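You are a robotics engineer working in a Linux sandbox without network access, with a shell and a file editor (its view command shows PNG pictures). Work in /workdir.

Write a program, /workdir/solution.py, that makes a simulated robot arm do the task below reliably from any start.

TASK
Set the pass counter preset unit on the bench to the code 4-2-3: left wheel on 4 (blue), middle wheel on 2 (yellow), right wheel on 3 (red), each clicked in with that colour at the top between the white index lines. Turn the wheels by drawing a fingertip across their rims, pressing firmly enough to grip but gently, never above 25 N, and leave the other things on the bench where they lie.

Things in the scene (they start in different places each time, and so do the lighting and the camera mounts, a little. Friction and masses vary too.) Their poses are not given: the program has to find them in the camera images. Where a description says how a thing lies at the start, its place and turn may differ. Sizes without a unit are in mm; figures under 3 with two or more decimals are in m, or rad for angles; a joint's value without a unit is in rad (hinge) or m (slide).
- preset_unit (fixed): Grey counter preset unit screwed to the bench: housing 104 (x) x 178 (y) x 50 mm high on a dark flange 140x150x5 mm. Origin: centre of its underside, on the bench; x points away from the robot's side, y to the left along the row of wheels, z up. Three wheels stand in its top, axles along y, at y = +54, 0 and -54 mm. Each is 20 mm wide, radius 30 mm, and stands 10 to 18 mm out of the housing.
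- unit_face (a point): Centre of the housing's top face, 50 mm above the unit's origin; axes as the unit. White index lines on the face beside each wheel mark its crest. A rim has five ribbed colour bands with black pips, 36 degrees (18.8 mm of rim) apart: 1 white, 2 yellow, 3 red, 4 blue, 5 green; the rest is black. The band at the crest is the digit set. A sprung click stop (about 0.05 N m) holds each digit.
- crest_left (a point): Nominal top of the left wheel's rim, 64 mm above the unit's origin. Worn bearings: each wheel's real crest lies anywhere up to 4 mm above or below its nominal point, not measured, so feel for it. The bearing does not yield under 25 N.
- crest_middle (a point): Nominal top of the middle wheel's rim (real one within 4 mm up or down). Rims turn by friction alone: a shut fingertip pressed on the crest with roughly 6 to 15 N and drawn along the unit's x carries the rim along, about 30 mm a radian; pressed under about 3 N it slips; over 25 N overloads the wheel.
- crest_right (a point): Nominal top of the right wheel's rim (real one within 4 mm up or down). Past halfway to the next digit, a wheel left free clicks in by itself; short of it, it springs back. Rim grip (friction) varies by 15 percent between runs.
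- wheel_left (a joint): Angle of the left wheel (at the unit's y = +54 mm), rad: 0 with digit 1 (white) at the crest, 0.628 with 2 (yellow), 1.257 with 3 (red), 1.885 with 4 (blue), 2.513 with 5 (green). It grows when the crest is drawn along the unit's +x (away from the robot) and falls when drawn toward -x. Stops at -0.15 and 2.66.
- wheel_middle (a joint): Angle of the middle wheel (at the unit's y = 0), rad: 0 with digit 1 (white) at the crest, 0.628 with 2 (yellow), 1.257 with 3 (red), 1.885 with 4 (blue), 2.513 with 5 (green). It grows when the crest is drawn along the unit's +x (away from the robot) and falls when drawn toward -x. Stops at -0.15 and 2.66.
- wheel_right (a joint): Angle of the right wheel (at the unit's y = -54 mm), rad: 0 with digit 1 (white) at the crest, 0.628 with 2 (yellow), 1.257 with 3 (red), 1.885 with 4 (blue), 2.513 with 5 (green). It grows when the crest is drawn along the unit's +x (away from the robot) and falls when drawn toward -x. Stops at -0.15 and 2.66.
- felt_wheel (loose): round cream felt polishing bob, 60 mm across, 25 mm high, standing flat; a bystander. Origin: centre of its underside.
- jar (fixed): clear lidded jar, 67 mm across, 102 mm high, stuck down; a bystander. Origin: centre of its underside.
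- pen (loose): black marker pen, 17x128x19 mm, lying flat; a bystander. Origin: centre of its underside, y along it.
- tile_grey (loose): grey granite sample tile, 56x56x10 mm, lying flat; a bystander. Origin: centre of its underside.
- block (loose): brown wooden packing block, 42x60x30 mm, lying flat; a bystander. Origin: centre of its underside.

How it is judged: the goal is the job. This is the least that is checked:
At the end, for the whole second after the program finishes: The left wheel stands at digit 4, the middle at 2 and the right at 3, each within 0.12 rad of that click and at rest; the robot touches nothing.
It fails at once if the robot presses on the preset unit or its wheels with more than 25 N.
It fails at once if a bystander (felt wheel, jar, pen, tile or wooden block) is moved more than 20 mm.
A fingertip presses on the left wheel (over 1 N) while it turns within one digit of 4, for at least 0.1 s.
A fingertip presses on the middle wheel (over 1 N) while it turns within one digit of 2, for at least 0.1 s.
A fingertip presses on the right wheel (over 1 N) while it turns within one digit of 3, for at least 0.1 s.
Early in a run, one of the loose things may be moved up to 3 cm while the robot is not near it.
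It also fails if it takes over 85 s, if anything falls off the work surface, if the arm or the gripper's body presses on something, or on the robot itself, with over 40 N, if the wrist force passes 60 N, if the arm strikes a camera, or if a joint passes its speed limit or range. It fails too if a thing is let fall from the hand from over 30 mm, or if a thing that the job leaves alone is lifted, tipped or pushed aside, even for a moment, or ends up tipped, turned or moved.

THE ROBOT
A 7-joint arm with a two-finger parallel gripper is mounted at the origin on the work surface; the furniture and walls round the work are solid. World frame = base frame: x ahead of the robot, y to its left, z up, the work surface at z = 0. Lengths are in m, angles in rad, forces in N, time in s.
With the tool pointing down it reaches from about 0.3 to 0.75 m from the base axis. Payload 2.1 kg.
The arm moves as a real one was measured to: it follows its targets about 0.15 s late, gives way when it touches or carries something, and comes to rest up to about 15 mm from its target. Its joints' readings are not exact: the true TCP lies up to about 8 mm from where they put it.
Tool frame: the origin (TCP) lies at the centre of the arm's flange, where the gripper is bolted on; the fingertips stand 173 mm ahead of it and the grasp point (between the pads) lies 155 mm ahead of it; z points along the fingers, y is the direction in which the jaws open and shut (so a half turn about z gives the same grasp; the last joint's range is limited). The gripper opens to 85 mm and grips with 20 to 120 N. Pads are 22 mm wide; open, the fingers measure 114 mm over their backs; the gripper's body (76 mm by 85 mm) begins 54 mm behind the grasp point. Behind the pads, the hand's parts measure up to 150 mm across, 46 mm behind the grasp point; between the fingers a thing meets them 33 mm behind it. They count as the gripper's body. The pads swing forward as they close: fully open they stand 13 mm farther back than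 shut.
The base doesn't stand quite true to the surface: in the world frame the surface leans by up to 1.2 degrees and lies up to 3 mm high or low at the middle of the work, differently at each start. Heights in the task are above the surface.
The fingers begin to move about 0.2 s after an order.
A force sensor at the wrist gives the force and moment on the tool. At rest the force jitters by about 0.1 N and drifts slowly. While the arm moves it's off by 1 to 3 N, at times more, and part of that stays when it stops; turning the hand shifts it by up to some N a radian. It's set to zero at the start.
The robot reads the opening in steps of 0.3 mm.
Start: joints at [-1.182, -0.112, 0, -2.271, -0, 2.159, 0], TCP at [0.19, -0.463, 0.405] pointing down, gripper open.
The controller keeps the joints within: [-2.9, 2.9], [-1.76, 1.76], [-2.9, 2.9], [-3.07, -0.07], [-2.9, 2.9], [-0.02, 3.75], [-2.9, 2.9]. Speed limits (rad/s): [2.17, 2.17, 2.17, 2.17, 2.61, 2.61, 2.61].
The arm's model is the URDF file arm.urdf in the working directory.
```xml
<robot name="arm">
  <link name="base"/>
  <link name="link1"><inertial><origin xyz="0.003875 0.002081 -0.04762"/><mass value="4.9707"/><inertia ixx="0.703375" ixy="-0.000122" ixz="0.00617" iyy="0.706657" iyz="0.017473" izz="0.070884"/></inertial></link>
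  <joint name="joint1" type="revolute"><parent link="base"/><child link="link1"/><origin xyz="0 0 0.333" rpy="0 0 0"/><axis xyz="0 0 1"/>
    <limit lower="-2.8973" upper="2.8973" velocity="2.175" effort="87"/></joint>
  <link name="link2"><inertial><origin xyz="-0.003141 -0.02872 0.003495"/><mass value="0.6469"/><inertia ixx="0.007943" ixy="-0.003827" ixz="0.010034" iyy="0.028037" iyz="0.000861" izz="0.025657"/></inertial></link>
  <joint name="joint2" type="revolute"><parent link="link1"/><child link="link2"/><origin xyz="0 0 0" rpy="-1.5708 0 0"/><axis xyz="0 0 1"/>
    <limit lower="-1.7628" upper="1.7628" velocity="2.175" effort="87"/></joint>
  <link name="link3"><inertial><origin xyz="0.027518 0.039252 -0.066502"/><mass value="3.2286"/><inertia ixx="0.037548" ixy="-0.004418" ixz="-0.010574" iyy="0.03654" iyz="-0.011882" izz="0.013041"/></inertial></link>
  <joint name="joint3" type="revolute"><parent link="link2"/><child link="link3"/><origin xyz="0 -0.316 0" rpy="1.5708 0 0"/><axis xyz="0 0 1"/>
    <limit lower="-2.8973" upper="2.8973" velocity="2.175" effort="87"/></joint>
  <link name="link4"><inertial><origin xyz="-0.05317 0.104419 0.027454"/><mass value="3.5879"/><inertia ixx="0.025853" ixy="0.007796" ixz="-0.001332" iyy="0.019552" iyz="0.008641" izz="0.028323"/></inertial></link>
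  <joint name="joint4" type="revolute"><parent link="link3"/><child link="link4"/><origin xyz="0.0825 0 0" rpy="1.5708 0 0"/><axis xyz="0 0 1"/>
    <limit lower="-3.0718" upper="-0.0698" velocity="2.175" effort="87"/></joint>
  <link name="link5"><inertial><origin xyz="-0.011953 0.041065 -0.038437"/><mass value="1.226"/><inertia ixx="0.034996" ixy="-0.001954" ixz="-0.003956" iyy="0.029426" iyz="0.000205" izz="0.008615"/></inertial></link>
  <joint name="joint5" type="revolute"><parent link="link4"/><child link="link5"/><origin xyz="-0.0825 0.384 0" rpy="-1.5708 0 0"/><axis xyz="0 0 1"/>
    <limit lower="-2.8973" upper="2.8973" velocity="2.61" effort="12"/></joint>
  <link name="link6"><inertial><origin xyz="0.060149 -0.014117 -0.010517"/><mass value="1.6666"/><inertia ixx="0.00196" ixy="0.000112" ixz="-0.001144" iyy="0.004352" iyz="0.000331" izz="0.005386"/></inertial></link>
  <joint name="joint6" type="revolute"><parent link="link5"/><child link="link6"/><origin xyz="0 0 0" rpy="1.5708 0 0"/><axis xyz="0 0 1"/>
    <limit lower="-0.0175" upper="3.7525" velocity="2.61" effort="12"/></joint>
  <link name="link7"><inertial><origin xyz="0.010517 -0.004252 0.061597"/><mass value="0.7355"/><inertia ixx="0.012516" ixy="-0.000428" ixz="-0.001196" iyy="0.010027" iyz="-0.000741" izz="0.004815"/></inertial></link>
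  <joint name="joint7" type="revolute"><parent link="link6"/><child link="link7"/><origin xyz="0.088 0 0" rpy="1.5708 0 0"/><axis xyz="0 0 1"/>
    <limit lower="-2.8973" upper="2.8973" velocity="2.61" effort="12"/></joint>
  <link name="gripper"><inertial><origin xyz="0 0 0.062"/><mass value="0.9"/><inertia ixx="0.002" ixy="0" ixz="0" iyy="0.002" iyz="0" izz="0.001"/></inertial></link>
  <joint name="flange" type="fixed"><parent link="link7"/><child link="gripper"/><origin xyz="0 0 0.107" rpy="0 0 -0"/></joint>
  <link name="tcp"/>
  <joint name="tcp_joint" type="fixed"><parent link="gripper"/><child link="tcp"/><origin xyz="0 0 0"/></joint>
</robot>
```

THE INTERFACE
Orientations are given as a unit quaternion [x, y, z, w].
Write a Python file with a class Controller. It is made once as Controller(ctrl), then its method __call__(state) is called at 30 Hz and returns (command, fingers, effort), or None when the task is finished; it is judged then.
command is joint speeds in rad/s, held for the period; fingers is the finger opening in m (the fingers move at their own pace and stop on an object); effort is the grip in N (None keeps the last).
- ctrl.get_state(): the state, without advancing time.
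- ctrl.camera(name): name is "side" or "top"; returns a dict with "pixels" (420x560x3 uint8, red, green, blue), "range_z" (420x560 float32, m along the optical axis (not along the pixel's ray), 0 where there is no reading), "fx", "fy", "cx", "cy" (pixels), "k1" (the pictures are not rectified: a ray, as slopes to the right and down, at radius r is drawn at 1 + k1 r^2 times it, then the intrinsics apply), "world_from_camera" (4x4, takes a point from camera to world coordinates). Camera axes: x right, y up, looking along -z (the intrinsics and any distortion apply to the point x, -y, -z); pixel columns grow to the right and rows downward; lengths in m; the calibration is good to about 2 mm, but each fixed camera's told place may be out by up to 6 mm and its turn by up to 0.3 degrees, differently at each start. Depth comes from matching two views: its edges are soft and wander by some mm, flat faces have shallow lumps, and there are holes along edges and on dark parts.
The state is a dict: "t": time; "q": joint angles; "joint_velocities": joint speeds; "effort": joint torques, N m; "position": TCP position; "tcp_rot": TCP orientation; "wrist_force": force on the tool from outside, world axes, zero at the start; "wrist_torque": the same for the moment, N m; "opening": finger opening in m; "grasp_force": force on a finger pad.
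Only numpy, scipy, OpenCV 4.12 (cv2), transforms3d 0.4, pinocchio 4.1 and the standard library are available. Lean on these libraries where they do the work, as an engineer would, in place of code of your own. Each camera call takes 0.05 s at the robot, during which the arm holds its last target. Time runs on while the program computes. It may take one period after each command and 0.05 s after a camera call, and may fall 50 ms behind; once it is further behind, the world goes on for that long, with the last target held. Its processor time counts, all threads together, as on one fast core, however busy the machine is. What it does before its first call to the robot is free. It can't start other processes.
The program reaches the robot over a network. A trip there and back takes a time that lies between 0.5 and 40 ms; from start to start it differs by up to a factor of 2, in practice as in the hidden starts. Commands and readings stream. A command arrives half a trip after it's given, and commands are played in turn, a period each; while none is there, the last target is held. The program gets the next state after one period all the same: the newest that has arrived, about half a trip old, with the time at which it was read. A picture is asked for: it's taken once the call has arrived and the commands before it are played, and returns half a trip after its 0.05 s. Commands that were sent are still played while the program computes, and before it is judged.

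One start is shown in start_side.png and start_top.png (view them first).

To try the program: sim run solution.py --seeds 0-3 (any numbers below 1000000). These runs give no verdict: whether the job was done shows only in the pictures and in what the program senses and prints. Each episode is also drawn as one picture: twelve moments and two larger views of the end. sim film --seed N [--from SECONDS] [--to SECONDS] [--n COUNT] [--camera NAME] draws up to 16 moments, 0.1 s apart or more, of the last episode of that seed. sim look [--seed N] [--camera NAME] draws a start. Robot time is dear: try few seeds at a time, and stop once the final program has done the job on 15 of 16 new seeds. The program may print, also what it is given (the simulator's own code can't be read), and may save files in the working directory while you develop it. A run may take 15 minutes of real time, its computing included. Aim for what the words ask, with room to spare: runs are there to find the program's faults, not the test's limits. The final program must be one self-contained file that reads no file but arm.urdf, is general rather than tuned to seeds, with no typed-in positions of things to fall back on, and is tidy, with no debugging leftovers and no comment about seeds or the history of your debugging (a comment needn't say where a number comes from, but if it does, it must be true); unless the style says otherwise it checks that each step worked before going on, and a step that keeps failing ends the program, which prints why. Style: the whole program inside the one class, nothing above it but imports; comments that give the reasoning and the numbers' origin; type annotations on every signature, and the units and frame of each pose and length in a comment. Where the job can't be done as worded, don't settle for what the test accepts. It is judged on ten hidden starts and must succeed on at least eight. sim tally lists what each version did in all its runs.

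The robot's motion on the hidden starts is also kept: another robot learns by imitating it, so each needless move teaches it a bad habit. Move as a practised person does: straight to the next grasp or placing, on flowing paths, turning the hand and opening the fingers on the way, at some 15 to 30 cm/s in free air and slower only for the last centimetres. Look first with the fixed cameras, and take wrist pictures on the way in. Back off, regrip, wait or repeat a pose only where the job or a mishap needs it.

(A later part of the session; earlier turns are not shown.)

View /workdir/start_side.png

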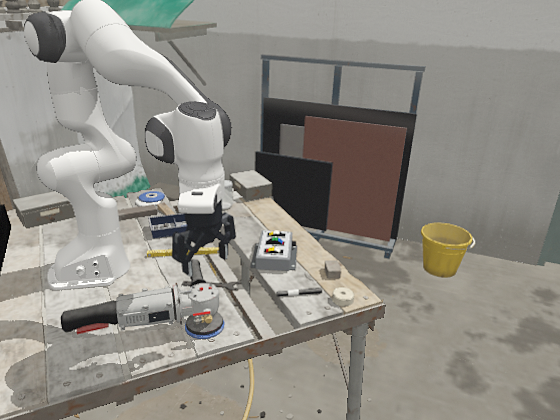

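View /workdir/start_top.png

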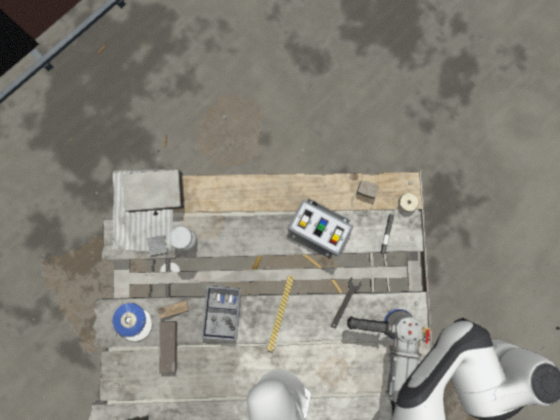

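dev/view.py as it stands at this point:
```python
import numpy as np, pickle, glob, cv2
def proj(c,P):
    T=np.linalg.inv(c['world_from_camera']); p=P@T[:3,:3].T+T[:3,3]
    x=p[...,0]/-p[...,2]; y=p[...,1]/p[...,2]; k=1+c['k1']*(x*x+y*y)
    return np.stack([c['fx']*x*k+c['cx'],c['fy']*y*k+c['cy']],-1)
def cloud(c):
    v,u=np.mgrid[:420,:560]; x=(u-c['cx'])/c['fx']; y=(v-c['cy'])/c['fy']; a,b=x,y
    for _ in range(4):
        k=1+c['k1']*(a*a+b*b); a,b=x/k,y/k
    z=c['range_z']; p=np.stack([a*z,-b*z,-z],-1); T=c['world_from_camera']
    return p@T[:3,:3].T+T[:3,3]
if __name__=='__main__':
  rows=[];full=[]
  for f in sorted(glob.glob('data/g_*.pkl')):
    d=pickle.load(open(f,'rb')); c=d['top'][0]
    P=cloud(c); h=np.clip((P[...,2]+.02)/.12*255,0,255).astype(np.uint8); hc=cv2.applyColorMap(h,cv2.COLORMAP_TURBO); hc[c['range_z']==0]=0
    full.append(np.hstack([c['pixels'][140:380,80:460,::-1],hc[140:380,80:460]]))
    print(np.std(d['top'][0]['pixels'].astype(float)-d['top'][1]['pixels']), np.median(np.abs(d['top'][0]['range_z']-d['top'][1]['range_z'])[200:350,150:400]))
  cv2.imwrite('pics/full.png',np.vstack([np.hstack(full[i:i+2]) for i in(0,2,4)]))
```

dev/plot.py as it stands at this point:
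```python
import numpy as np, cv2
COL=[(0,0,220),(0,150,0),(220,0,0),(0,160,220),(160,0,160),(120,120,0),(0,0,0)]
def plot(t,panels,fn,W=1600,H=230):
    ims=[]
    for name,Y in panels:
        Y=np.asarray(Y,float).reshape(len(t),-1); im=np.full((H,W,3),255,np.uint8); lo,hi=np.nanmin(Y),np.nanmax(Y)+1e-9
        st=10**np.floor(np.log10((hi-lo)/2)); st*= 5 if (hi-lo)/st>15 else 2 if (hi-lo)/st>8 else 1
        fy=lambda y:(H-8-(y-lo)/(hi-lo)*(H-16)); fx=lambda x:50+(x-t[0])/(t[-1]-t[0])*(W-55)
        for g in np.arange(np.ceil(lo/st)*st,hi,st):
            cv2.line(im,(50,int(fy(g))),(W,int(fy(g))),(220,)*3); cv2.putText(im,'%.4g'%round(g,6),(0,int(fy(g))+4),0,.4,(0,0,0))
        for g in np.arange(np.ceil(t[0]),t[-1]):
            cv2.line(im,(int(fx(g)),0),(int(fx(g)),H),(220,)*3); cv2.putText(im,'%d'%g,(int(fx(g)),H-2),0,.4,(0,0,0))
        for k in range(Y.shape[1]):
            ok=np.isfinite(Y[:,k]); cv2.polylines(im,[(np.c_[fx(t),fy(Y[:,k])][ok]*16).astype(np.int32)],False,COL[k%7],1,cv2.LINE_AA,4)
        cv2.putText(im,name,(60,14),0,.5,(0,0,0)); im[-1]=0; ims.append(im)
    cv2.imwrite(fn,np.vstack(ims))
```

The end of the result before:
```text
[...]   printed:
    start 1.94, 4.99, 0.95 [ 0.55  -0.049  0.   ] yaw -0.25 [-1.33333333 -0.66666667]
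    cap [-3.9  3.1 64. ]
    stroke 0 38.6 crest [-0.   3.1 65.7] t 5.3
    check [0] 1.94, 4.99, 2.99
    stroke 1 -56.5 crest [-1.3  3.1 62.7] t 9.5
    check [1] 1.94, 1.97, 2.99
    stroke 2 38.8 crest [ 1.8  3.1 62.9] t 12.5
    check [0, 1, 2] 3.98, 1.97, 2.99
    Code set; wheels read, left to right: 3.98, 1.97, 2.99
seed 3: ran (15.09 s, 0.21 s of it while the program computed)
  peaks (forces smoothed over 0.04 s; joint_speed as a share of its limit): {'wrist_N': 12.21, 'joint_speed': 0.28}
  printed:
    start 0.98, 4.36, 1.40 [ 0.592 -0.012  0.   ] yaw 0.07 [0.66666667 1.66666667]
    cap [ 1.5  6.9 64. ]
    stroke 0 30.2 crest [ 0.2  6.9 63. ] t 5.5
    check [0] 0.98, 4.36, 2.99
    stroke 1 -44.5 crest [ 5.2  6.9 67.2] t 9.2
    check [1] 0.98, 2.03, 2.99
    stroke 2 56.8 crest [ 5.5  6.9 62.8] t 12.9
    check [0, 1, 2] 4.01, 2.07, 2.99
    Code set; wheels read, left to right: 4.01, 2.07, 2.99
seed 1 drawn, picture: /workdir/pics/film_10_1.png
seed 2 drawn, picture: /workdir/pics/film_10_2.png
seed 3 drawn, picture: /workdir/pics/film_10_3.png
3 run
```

```bash
cd /workdir; cat > dev/pl.py <<'E'
import sys; sys.path.insert(0,'dev')
from view import *; from plot import plot
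L,pics=pickle.load(open(sys.argv[1],'rb')); A=lambda k:np.array([l[k] for l in L]); t=A('t'); tip=A('tip')*1e3; ref=A('ref')*1e3
sp=np.linalg.norm(np.gradient(tip,t,axis=0),axis=1)
plot(t,[('xy',np.clip(np.c_[tip[:,:2],ref[:,:2]],-70,70)),('z',np.minimum(np.c_[tip[:,2],ref[:,2]],110)),('F',np.c_[A('F'),A('on')*5]),('M',A('wrist_torque')),('speed',np.c_[sp,A('opening')*1e3]),('cmd',A('cmd'))],'pics/q.png')
E
ls data; python dev/pl.py data/r_557_*.pkl
```

View /workdir/pics/q.png

View /workdir/pics/film_10_1.png

```text
g_1799217014352.pkl
g_1799217014410.pkl
g_1799217014437.pkl
g_1799217014834.pkl
g_1799217028729.pkl
g_1799217029649.pkl
id_569.pkl
r_550_-48.pkl
r_557_68.pkl
r_592_-11.pkl
```

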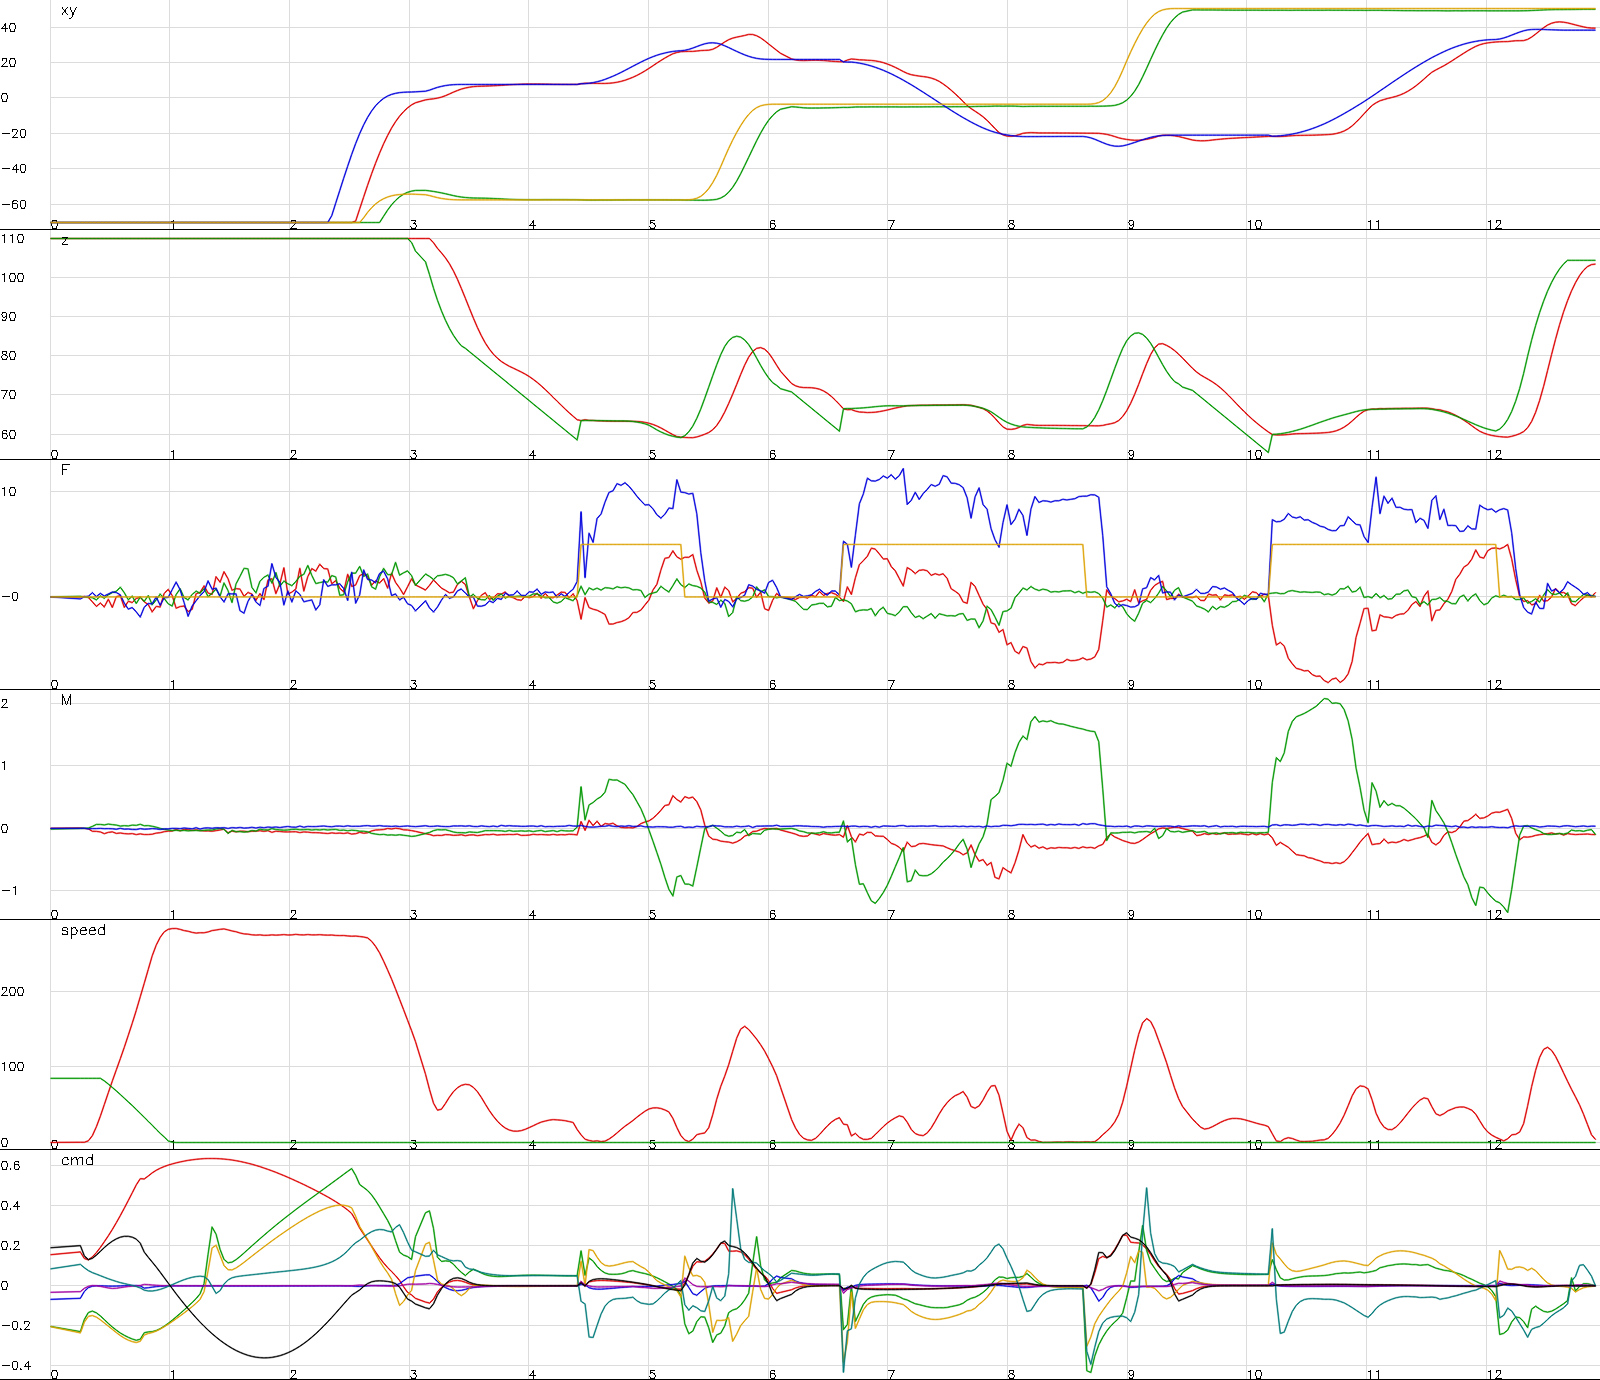

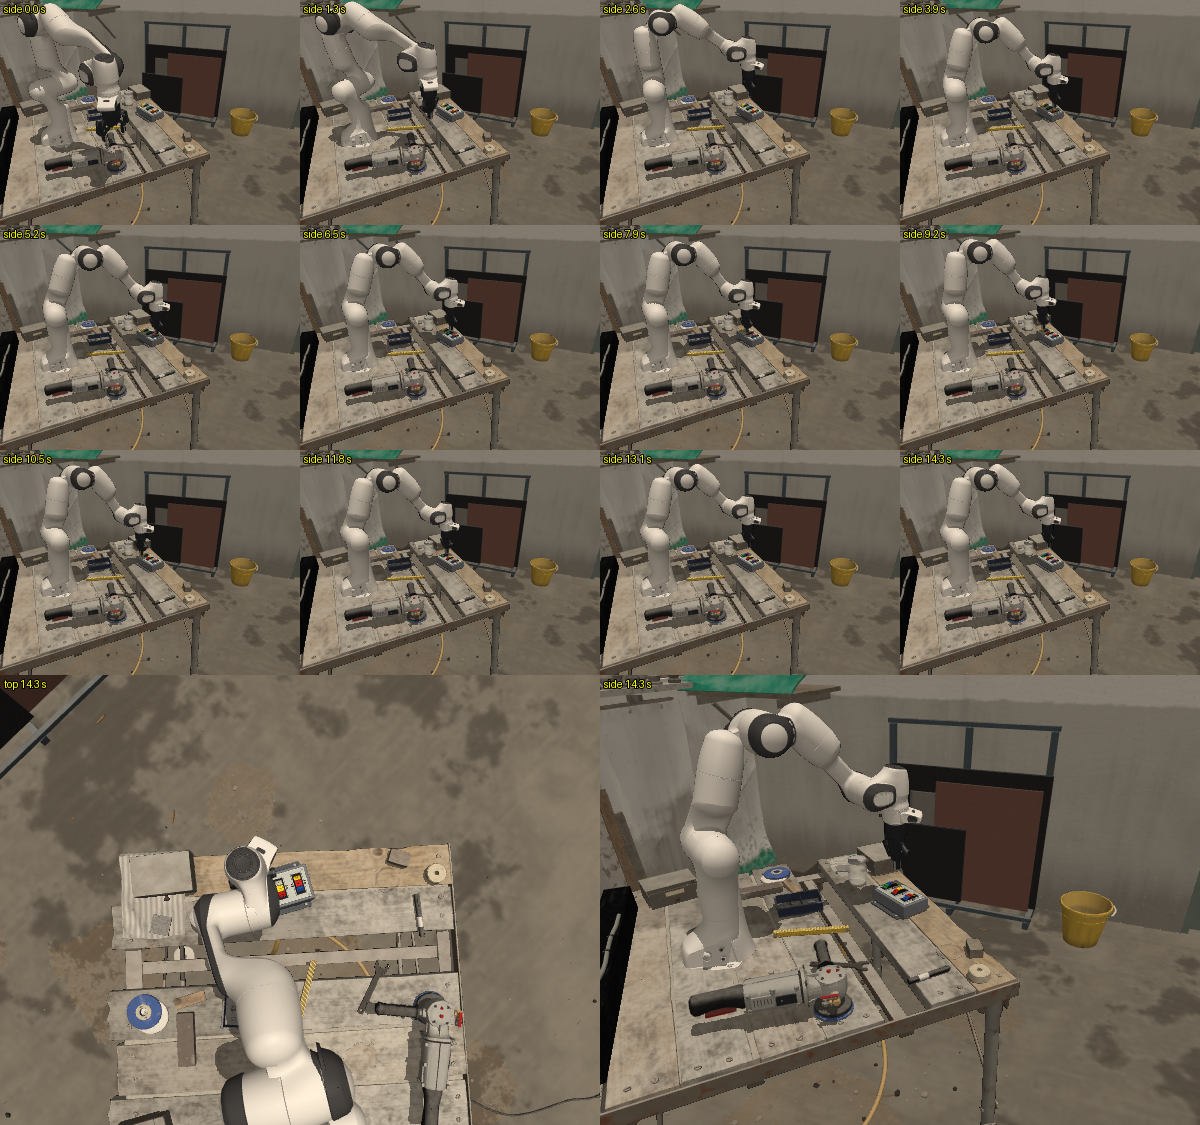

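```bash
cd /workdir; cat > dev/shape.py <<'E'
import sys; sys.path.insert(0,'dev')
from view import *; from scipy.optimize import least_squares; from scipy.spatial.transform import Rotation as Ro
np.set_printoptions(precision=1,suppress=True,linewidth=160)
fs=sorted(glob.glob('data/r_*.pkl')); ims=[]
for f in fs:
    L,pics=pickle.load(open(f,'rb')); A=lambda k:np.array([l[k] for l in L]); tip=A('tip')*1e3; F=A('F'); on=A('on'); M=A('wrist_torque')
    e=np.where(np.diff(np.r_[0,on,0]))[0].reshape(-1,2); im=np.full((420,1600,3),255,np.uint8)
    for g in range(-40,41,10): cv2.line(im,(800+g*20,0),(800+g*20,420),(220,)*3)
    for k,(a,b) in enumerate(e):
        P=tip[a:b+3]; ok=np.linalg.norm(F[a:b+3],axis=1)>3
        def res(p):
            x=P[:,0]-p[0]; x=x-np.clip(x,-p[2],p[2]); return np.r_[(np.hypot(x,P[:,2]-p[1]+30)-30)[ok],.01*(p[2]-11)]
        r=least_squares(res,[0,64,11]); print(f,k,r.x,'rms %.2f'%r.fun.std(),'x',P[0,0].round(1),P[-1,0].round(1),'y',P[:,1].mean().round(1))
        for p,ff in zip(P,F[a:b+3]):
            c=(int(800+p[0]*20),int(50+(P[:,2].max()-p[2])*20+k*90)); cv2.circle(im,c,3,[(0,0,255),(0,150,0),(255,0,0)][k%3],-1); cv2.line(im,c,(int(c[0]+ff[0]*4),int(c[1]-ff[2]*4)),(120,)*3)
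    ims.append(im)
cv2.imwrite('pics/o.png',np.vstack(ims[:3]))
E
python dev/shape.py
```

View /workdir/pics/o.png

```text
data/r_550_-48.pkl 0 [-0.4 66.8  6.5] rms 0.09 x -19.2 19.1 y -50.7
data/r_550_-48.pkl 1 [-0.7 64.2  7.6] rms 0.24 x 27.2 -26.7 y 2.4
data/r_550_-48.pkl 2 [-0.4 63.5  6.9] rms 0.08 x -20.9 18.4 y 56.8
data/r_557_68.pkl 0 [ 0.2 63.5 11. ] rms 0.06 x 8.2 26.5 y -57.3
data/r_557_68.pkl 1 [ 4.3 67.5  7.1] rms 0.15 x 20.7 -19.6 y -4.6
data/r_557_68.pkl 2 [ 5.1 66.7  7.4] rms 0.06 x -21.4 32.1 y 49.6
data/r_592_-11.pkl 0 [-0.3 63.1 11. ] rms 0.06 x -5.6 24.6 y -47.5
data/r_592_-11.pkl 1 [ 3.3 68.1  7.2] rms 0.12 x 21.4 -20.3 y 5.6
data/r_592_-11.pkl 2 [ 4.3 63.9  7.5] rms 0.05 x -22.7 30.6 y 59.8
```

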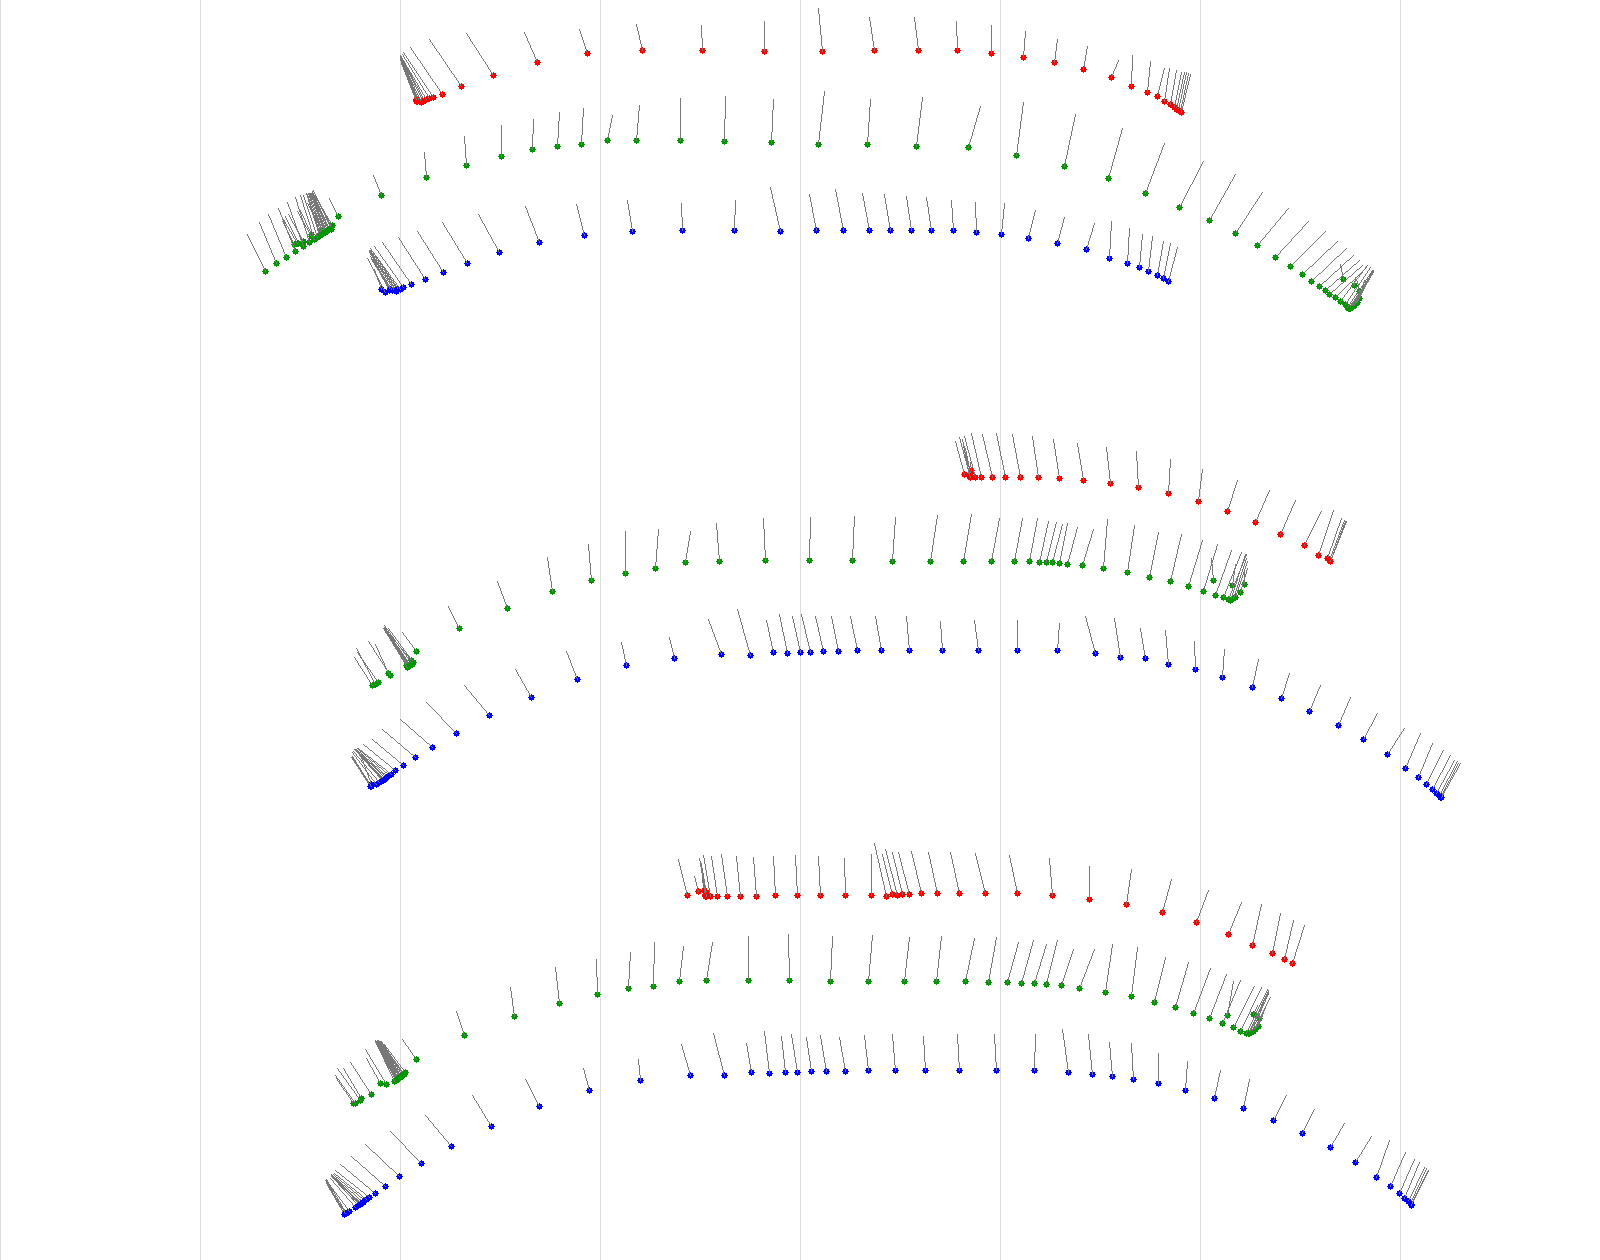

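```bash
cd /workdir; cat > dev/shape2.py <<'E'
import sys; sys.path.insert(0,'dev')
from view import *; from scipy.optimize import least_squares
np.set_printoptions(precision=2,suppress=True,linewidth=160)
S=[]
for f in sorted(glob.glob('data/r_*.pkl')):
    L,pics=pickle.load(open(f,'rb')); A=lambda k:np.array([l[k] for l in L]); tip=A('tip')*1e3; F=A('F'); on=A('on')
    for a,b in np.where(np.diff(np.r_[0,on,0]))[0].reshape(-1,2):
        ok=np.linalg.norm(F[a+3:b+3],axis=1)>5; S.append((tip[a+3:b+3][ok],F[a+3:b+3][ok]))
for mode in range(3):
    def res(p):
        o=[]
        for i,(P,F) in enumerate(S):
            x=P[:,0]-p[3+2*i]+(mode==2)*p[2]*F[:,0]; x=x-np.clip(x,-p[0],p[0]); R=30+p[1]*(mode>0); o.append(np.hypot(x,P[:,2]-p[4+2*i]+R)-R)
        return np.concatenate(o)
    r=least_squares(res,[7,0,0]+[0,64]*len(S)); print(r.x[:3],r.fun.std(),r.x[3::2])
E
python dev/shape2.py; python - <<'E'
import pickle,numpy as np
np.set_printoptions(precision=1,suppress=True)
L,p=pickle.load(open('/workdir/data/r_550_-48.pkl','rb'))
for l in L:
    if 6.5<l['t']<7.1 or 8.2<l['t']<9.7: print('%.2f'%l['t'],l['tip']*1e3,l['ref']*1e3,l['F'],'%.2f'%l['wrist_torque'][1],l['trim'],l['on'])
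E
```

```text
[   7.33  848.25 -753.72] 0.1263049714387092 [-0.37 -0.74 -0.19  3.88  4.38  5.11  3.42  3.34  4.31]
[    6.24     3.38 -3266.62] 0.10966715175294552 [-0.4  -0.87 -0.24  4.11  4.45  5.12  3.76  3.41  4.36]
[6.5  5.16 0.15] 0.08833864490914461 [-0.62 -0.72 -0.52  4.    4.42  4.9   3.57  3.45  4.14]
6.53 [26.   1.3 67.5] [27.2  3.1 61.1] [ 1.  -0.3 -0. ] -0.04 [ 0.9 -0.7  0.9] 0
6.57 [26.2  1.4 66.5] [27.2  3.1 60.2] [ 0.4 -0.1 -0.3] -0.03 [ 1.  -0.6  0.9] 0
6.60 [26.3  1.4 65.5] [27.2  3.1 59.4] [-0.1 -0.8 -0.2] -0.03 [ 1.1 -0.5  0.8] 0
6.63 [26.4  1.4 64.4] [27.2  3.1 58.6] [-0.5 -0.5 -0.1] -0.02 [ 1.1 -0.5  0.8] 0
6.67 [26.5  1.4 63.5] [27.2  3.1 57.7] [-0.4 -0.5 -0.4] -0.01 [ 1.2 -0.4  0.8] 0
6.70 [26.6  1.5 62.5] [27.2  3.1 56.9] [ 0.2  0.4 -0.4] -0.02 [ 1.2 -0.3  0.8] 0
6.73 [26.7  1.5 61.6] [27.2  3.1 56.1] [ 0.5  0.6 -0.3] -0.02 [ 1.3 -0.2  0.8] 0
6.77 [26.8  1.6 60.7] [27.2  3.1 55.2] [ 0.6  0.7 -0.1] -0.02 [ 1.3 -0.2  0.7] 0
6.80 [26.9  1.7 59.9] [27.2  3.1 54.4] [ 0.6  0.7 -0. ] -0.02 [ 1.3 -0.1  0.7] 0
6.83 [27.   1.8 59. ] [27.2  3.1 53.6] [0.4 0.1 0.4] -0.02 [ 1.4 -0.   0.7] 0
6.87 [27.1  1.9 58.2] [27.2  3.1 52.7] [0.2 0.2 0.6] -0.02 [1.4 0.  0.7] 0
6.90 [27.2  2.  57.5] [27.2  3.1 57.5] [-0.7 -0.5  3.6] 0.06 [1.2 0.1 0.4] 1
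6.93 [27.7  2.2 57.2] [27.2  3.1 57.5] [ 0.3 -0.2  1.8] -0.07 [ 0.9  0.1 -0. ] 1
6.97 [28.   2.2 56.9] [27.2  3.1 57.5] [-0.3 -0.2  2.4] 0.04 [ 0.6  0.2 -0.4] 1
7.00 [28.   2.3 56.5] [27.1  3.1 57.4] [ 1.4 -0.4  4.3] -0.33 [ 0.3  0.3 -0.7] 1
7.03 [27.9  2.3 56.3] [26.9  3.1 57.4] [ 2.8 -0.4  5.7] -0.80 [ 0.1  0.3 -0.8] 1
7.07 [27.8  2.3 56.3] [26.7  3.1 57.4] [ 3.3 -0.8  6.2] -0.87 [-0.   0.4 -0.9] 1
8.23 [-8.2  2.2 64.4] [-13.6   3.1  64. ] [ 0.9 -1.1  8.5] -0.51 [-3.   1.1  5. ] 1
8.27 [-9.6  2.3 64.4] [-15.    3.1  64. ] [ 1.3 -1.3  6.1] -0.49 [-2.9  1.1  4.8] 1
8.30 [-10.9   2.3  64.2] [-16.2   3.1  64. ] [ 0.6 -0.6  8.8] -0.30 [-2.7  1.   4.7] 1
8.33 [-12.1   2.3  64.1] [-17.5   3.1  63.9] [ 0.7 -0.8  8.4] -0.23 [-2.5  1.   4.7] 1
8.37 [-13.4   2.3  64. ] [-18.6   3.1  63.8] [ 0.3 -0.9  7.3] -0.15 [-2.4  1.   4.5] 1
8.40 [-14.9   2.3  63.6] [-19.8   3.1  63.6] [ 0.1 -0.4  7.6] 0.06 [-2.3  0.9  4.4] 1
8.43 [-16.7   2.3  63.2] [-20.8   3.1  63.3] [-0.4 -0.9  7.1] 0.25 [-2.1  0.9  4.2] 1
8.47 [-18.7   2.3  62.6] [-21.8   3.1  63. ] [-0.4 -1.   6. ] 0.37 [-1.8  0.8  4.1] 1
8.50 [-20.9   2.2  61.7] [-22.7   3.1  62.6] [-1.8 -0.9  4.8] 0.51 [-1.5  0.7  3.8] 1
8.53 [-23.1   2.3  60.6] [-23.6   3.1  62.2] [-2.2  0.3  4.4] 0.67 [-1.1  0.6  3.6] 1
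8.57 [-24.4   2.4  59.7] [-24.3   3.1  61.8] [-2.7 -0.8  6. ] 0.67 [-0.7  0.5  3.6] 1
8.60 [-25.1   2.4  59.3] [-25.    3.1  61.3] [-3.  -1.   6.5] 0.79 [-0.4  0.5  3.6] 1
8.63 [-25.3   2.4  59.2] [-25.6   3.1  60.9] [-3.  -0.9  5.6] 0.73 [-0.   0.4  3.5] 1
8.67 [-25.1   2.4  59.3] [-26.1   3.1  60.5] [-3.3 -0.4  5.8] 0.84 [0.3 0.3 3.4] 1
8.70 [-24.8   2.5  59.4] [-26.6   3.1  60.2] [-3.7 -0.6  6.5] 0.98 [0.5 0.2 3.4] 1
8.73 [-24.4   2.6  59.6] [-26.9   3.1  59.9] [-3.3 -0.9  6.2] 1.00 [0.7 0.2 3.3] 1
8.77 [-23.9   2.7  59.9] [-27.2   3.1  59.7] [-3.6 -1.4  6.7] 0.95 [0.7 0.2 3.2] 1
8.80 [-23.4   2.7  60.2] [-27.4   3.1  59.5] [-3.8 -1.6  6.7] 1.13 [0.7 0.2 3. ] 1
8.83 [-23.4   2.7  60.1] [-27.6   3.1  59.3] [-3.9 -1.7  7.3] 1.05 [0.7 0.2 2.9] 1
8.87 [-23.4   2.7  60. ] [-27.6   3.1  59.2] [-4.5 -1.1  9.6] 1.21 [0.6 0.2 3. ] 1
8.90 [-23.5   2.7  60. ] [-27.6   3.1  59.2] [-4.2 -0.8  9.3] 1.13 [0.5 0.2 3. ] 1
8.93 [-23.6   2.7  60. ] [-27.6   3.1  59.1] [-3.6 -0.7  8.7] 0.97 [0.3 0.3 2.9] 1
8.97 [-23.6   2.7  59.9] [-27.6   3.1  59. ] [-3.7 -0.7  9. ] 0.94 [0.2 0.3 2.9] 1
9.00 [-23.7   2.7  59.9] [-27.6   3.1  59. ] [-3.7 -0.6  9.2] 0.94 [0.  0.4 2.8] 1
9.03 [-23.7   2.7  59.9] [-27.6   3.1  58.9] [-3.8 -0.6  9.1] 0.97 [-0.2  0.4  2.8] 1
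9.07 [-23.7   2.7  59.9] [-27.6   3.1  58.9] [-3.6 -0.7  9.3] 0.95 [-0.3  0.4  2.7] 1
9.10 [-23.7   2.7  59.9] [-27.6   3.1  58.9] [-3.5 -0.6  9.4] 0.94 [-0.5  0.5  2.7] 1
9.13 [-23.7   2.7  59.8] [-27.6   3.1  58.8] [-3.4 -0.6  9.4] 0.89 [-0.7  0.5  2.6] 1
9.17 [-23.8   2.7  59.8] [-27.6   3.1  58.8] [-3.3 -0.6  9.7] 0.85 [-0.9  0.6  2.6] 1
9.20 [-23.8   2.7  59.8] [-27.6   3.1  58.8] [-3.3 -0.4  9.7] 0.84 [-1.1  0.6  2.6] 1
9.23 [-23.9   2.6  59.8] [-27.6   3.1  58.7] [-3.1 -0.4  9.9] 0.82 [-1.3  0.7  2.6] 1
9.27 [-23.9   2.6  59.7] [-27.6   3.1  58.7] [-3.1 -0.4 10.1] 0.79 [-1.5  0.7  2.6] 1
9.30 [-24.    2.6  59.7] [-27.6   3.1  58.7] [-3.  -0.4 10.2] 0.78 [-1.7  0.8  2.5] 1
9.33 [-24.    2.6  59.7] [-27.6   3.1  58.6] [-3.1 -0.3 10.3] 0.78 [-1.8  0.8  2.5] 1
9.37 [-24.1   2.6  59.6] [-27.6   3.1  58.6] [-3.3 -0.  10.5] 0.80 [-2.   0.9  2.6] 1
9.40 [-24.3   2.6  59.5] [-27.6   3.1  58.6] [-3.5 -0.  10.8] 0.85 [-2.2  0.9  2.6] 1
9.43 [-24.5   2.6  59.3] [-27.6   3.1  58.6] [-3.4  0.2 11.1] 0.91 [-2.4  1.   2.7] 1
9.47 [-24.8   2.6  59.1] [-27.6   3.1  58.5] [-3.8 -0.2 10.9] 0.99 [-2.6  1.   2.7] 1
9.50 [-25.2   2.6  58.9] [-27.6   3.1  58.5] [-4.2 -0.5 10.7] 1.06 [-2.8  1.1  2.8] 1
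9.53 [-25.7   2.6  58.6] [-27.8   3.2  59. ] [-4.4 -0.5 10.6] 1.12 [1.3 0.1 0.7] 0
9.57 [-26.2   2.6  58.3] [-28.3   3.2  60. ] [-4.2 -0.2 10.2] 1.16 [1.2 0.1 0.7] 0
9.60 [-26.7   2.6  57.9] [-29.    3.5  61.5] [-4.3 -0.6  9.2] 1.12 [1.2 0.1 0.8] 0
9.63 [-27.3   2.6  57.6] [-29.7   4.1  63.5] [-4.5 -0.4  7.9] 1.11 [1.2 0.2 0.8] 0
9.67 [-27.6   2.6  57.4] [-30.4   5.2  66. ] [-4.1 -0.   5.9] 1.05 [1.2 0.2 0.9] 0
```

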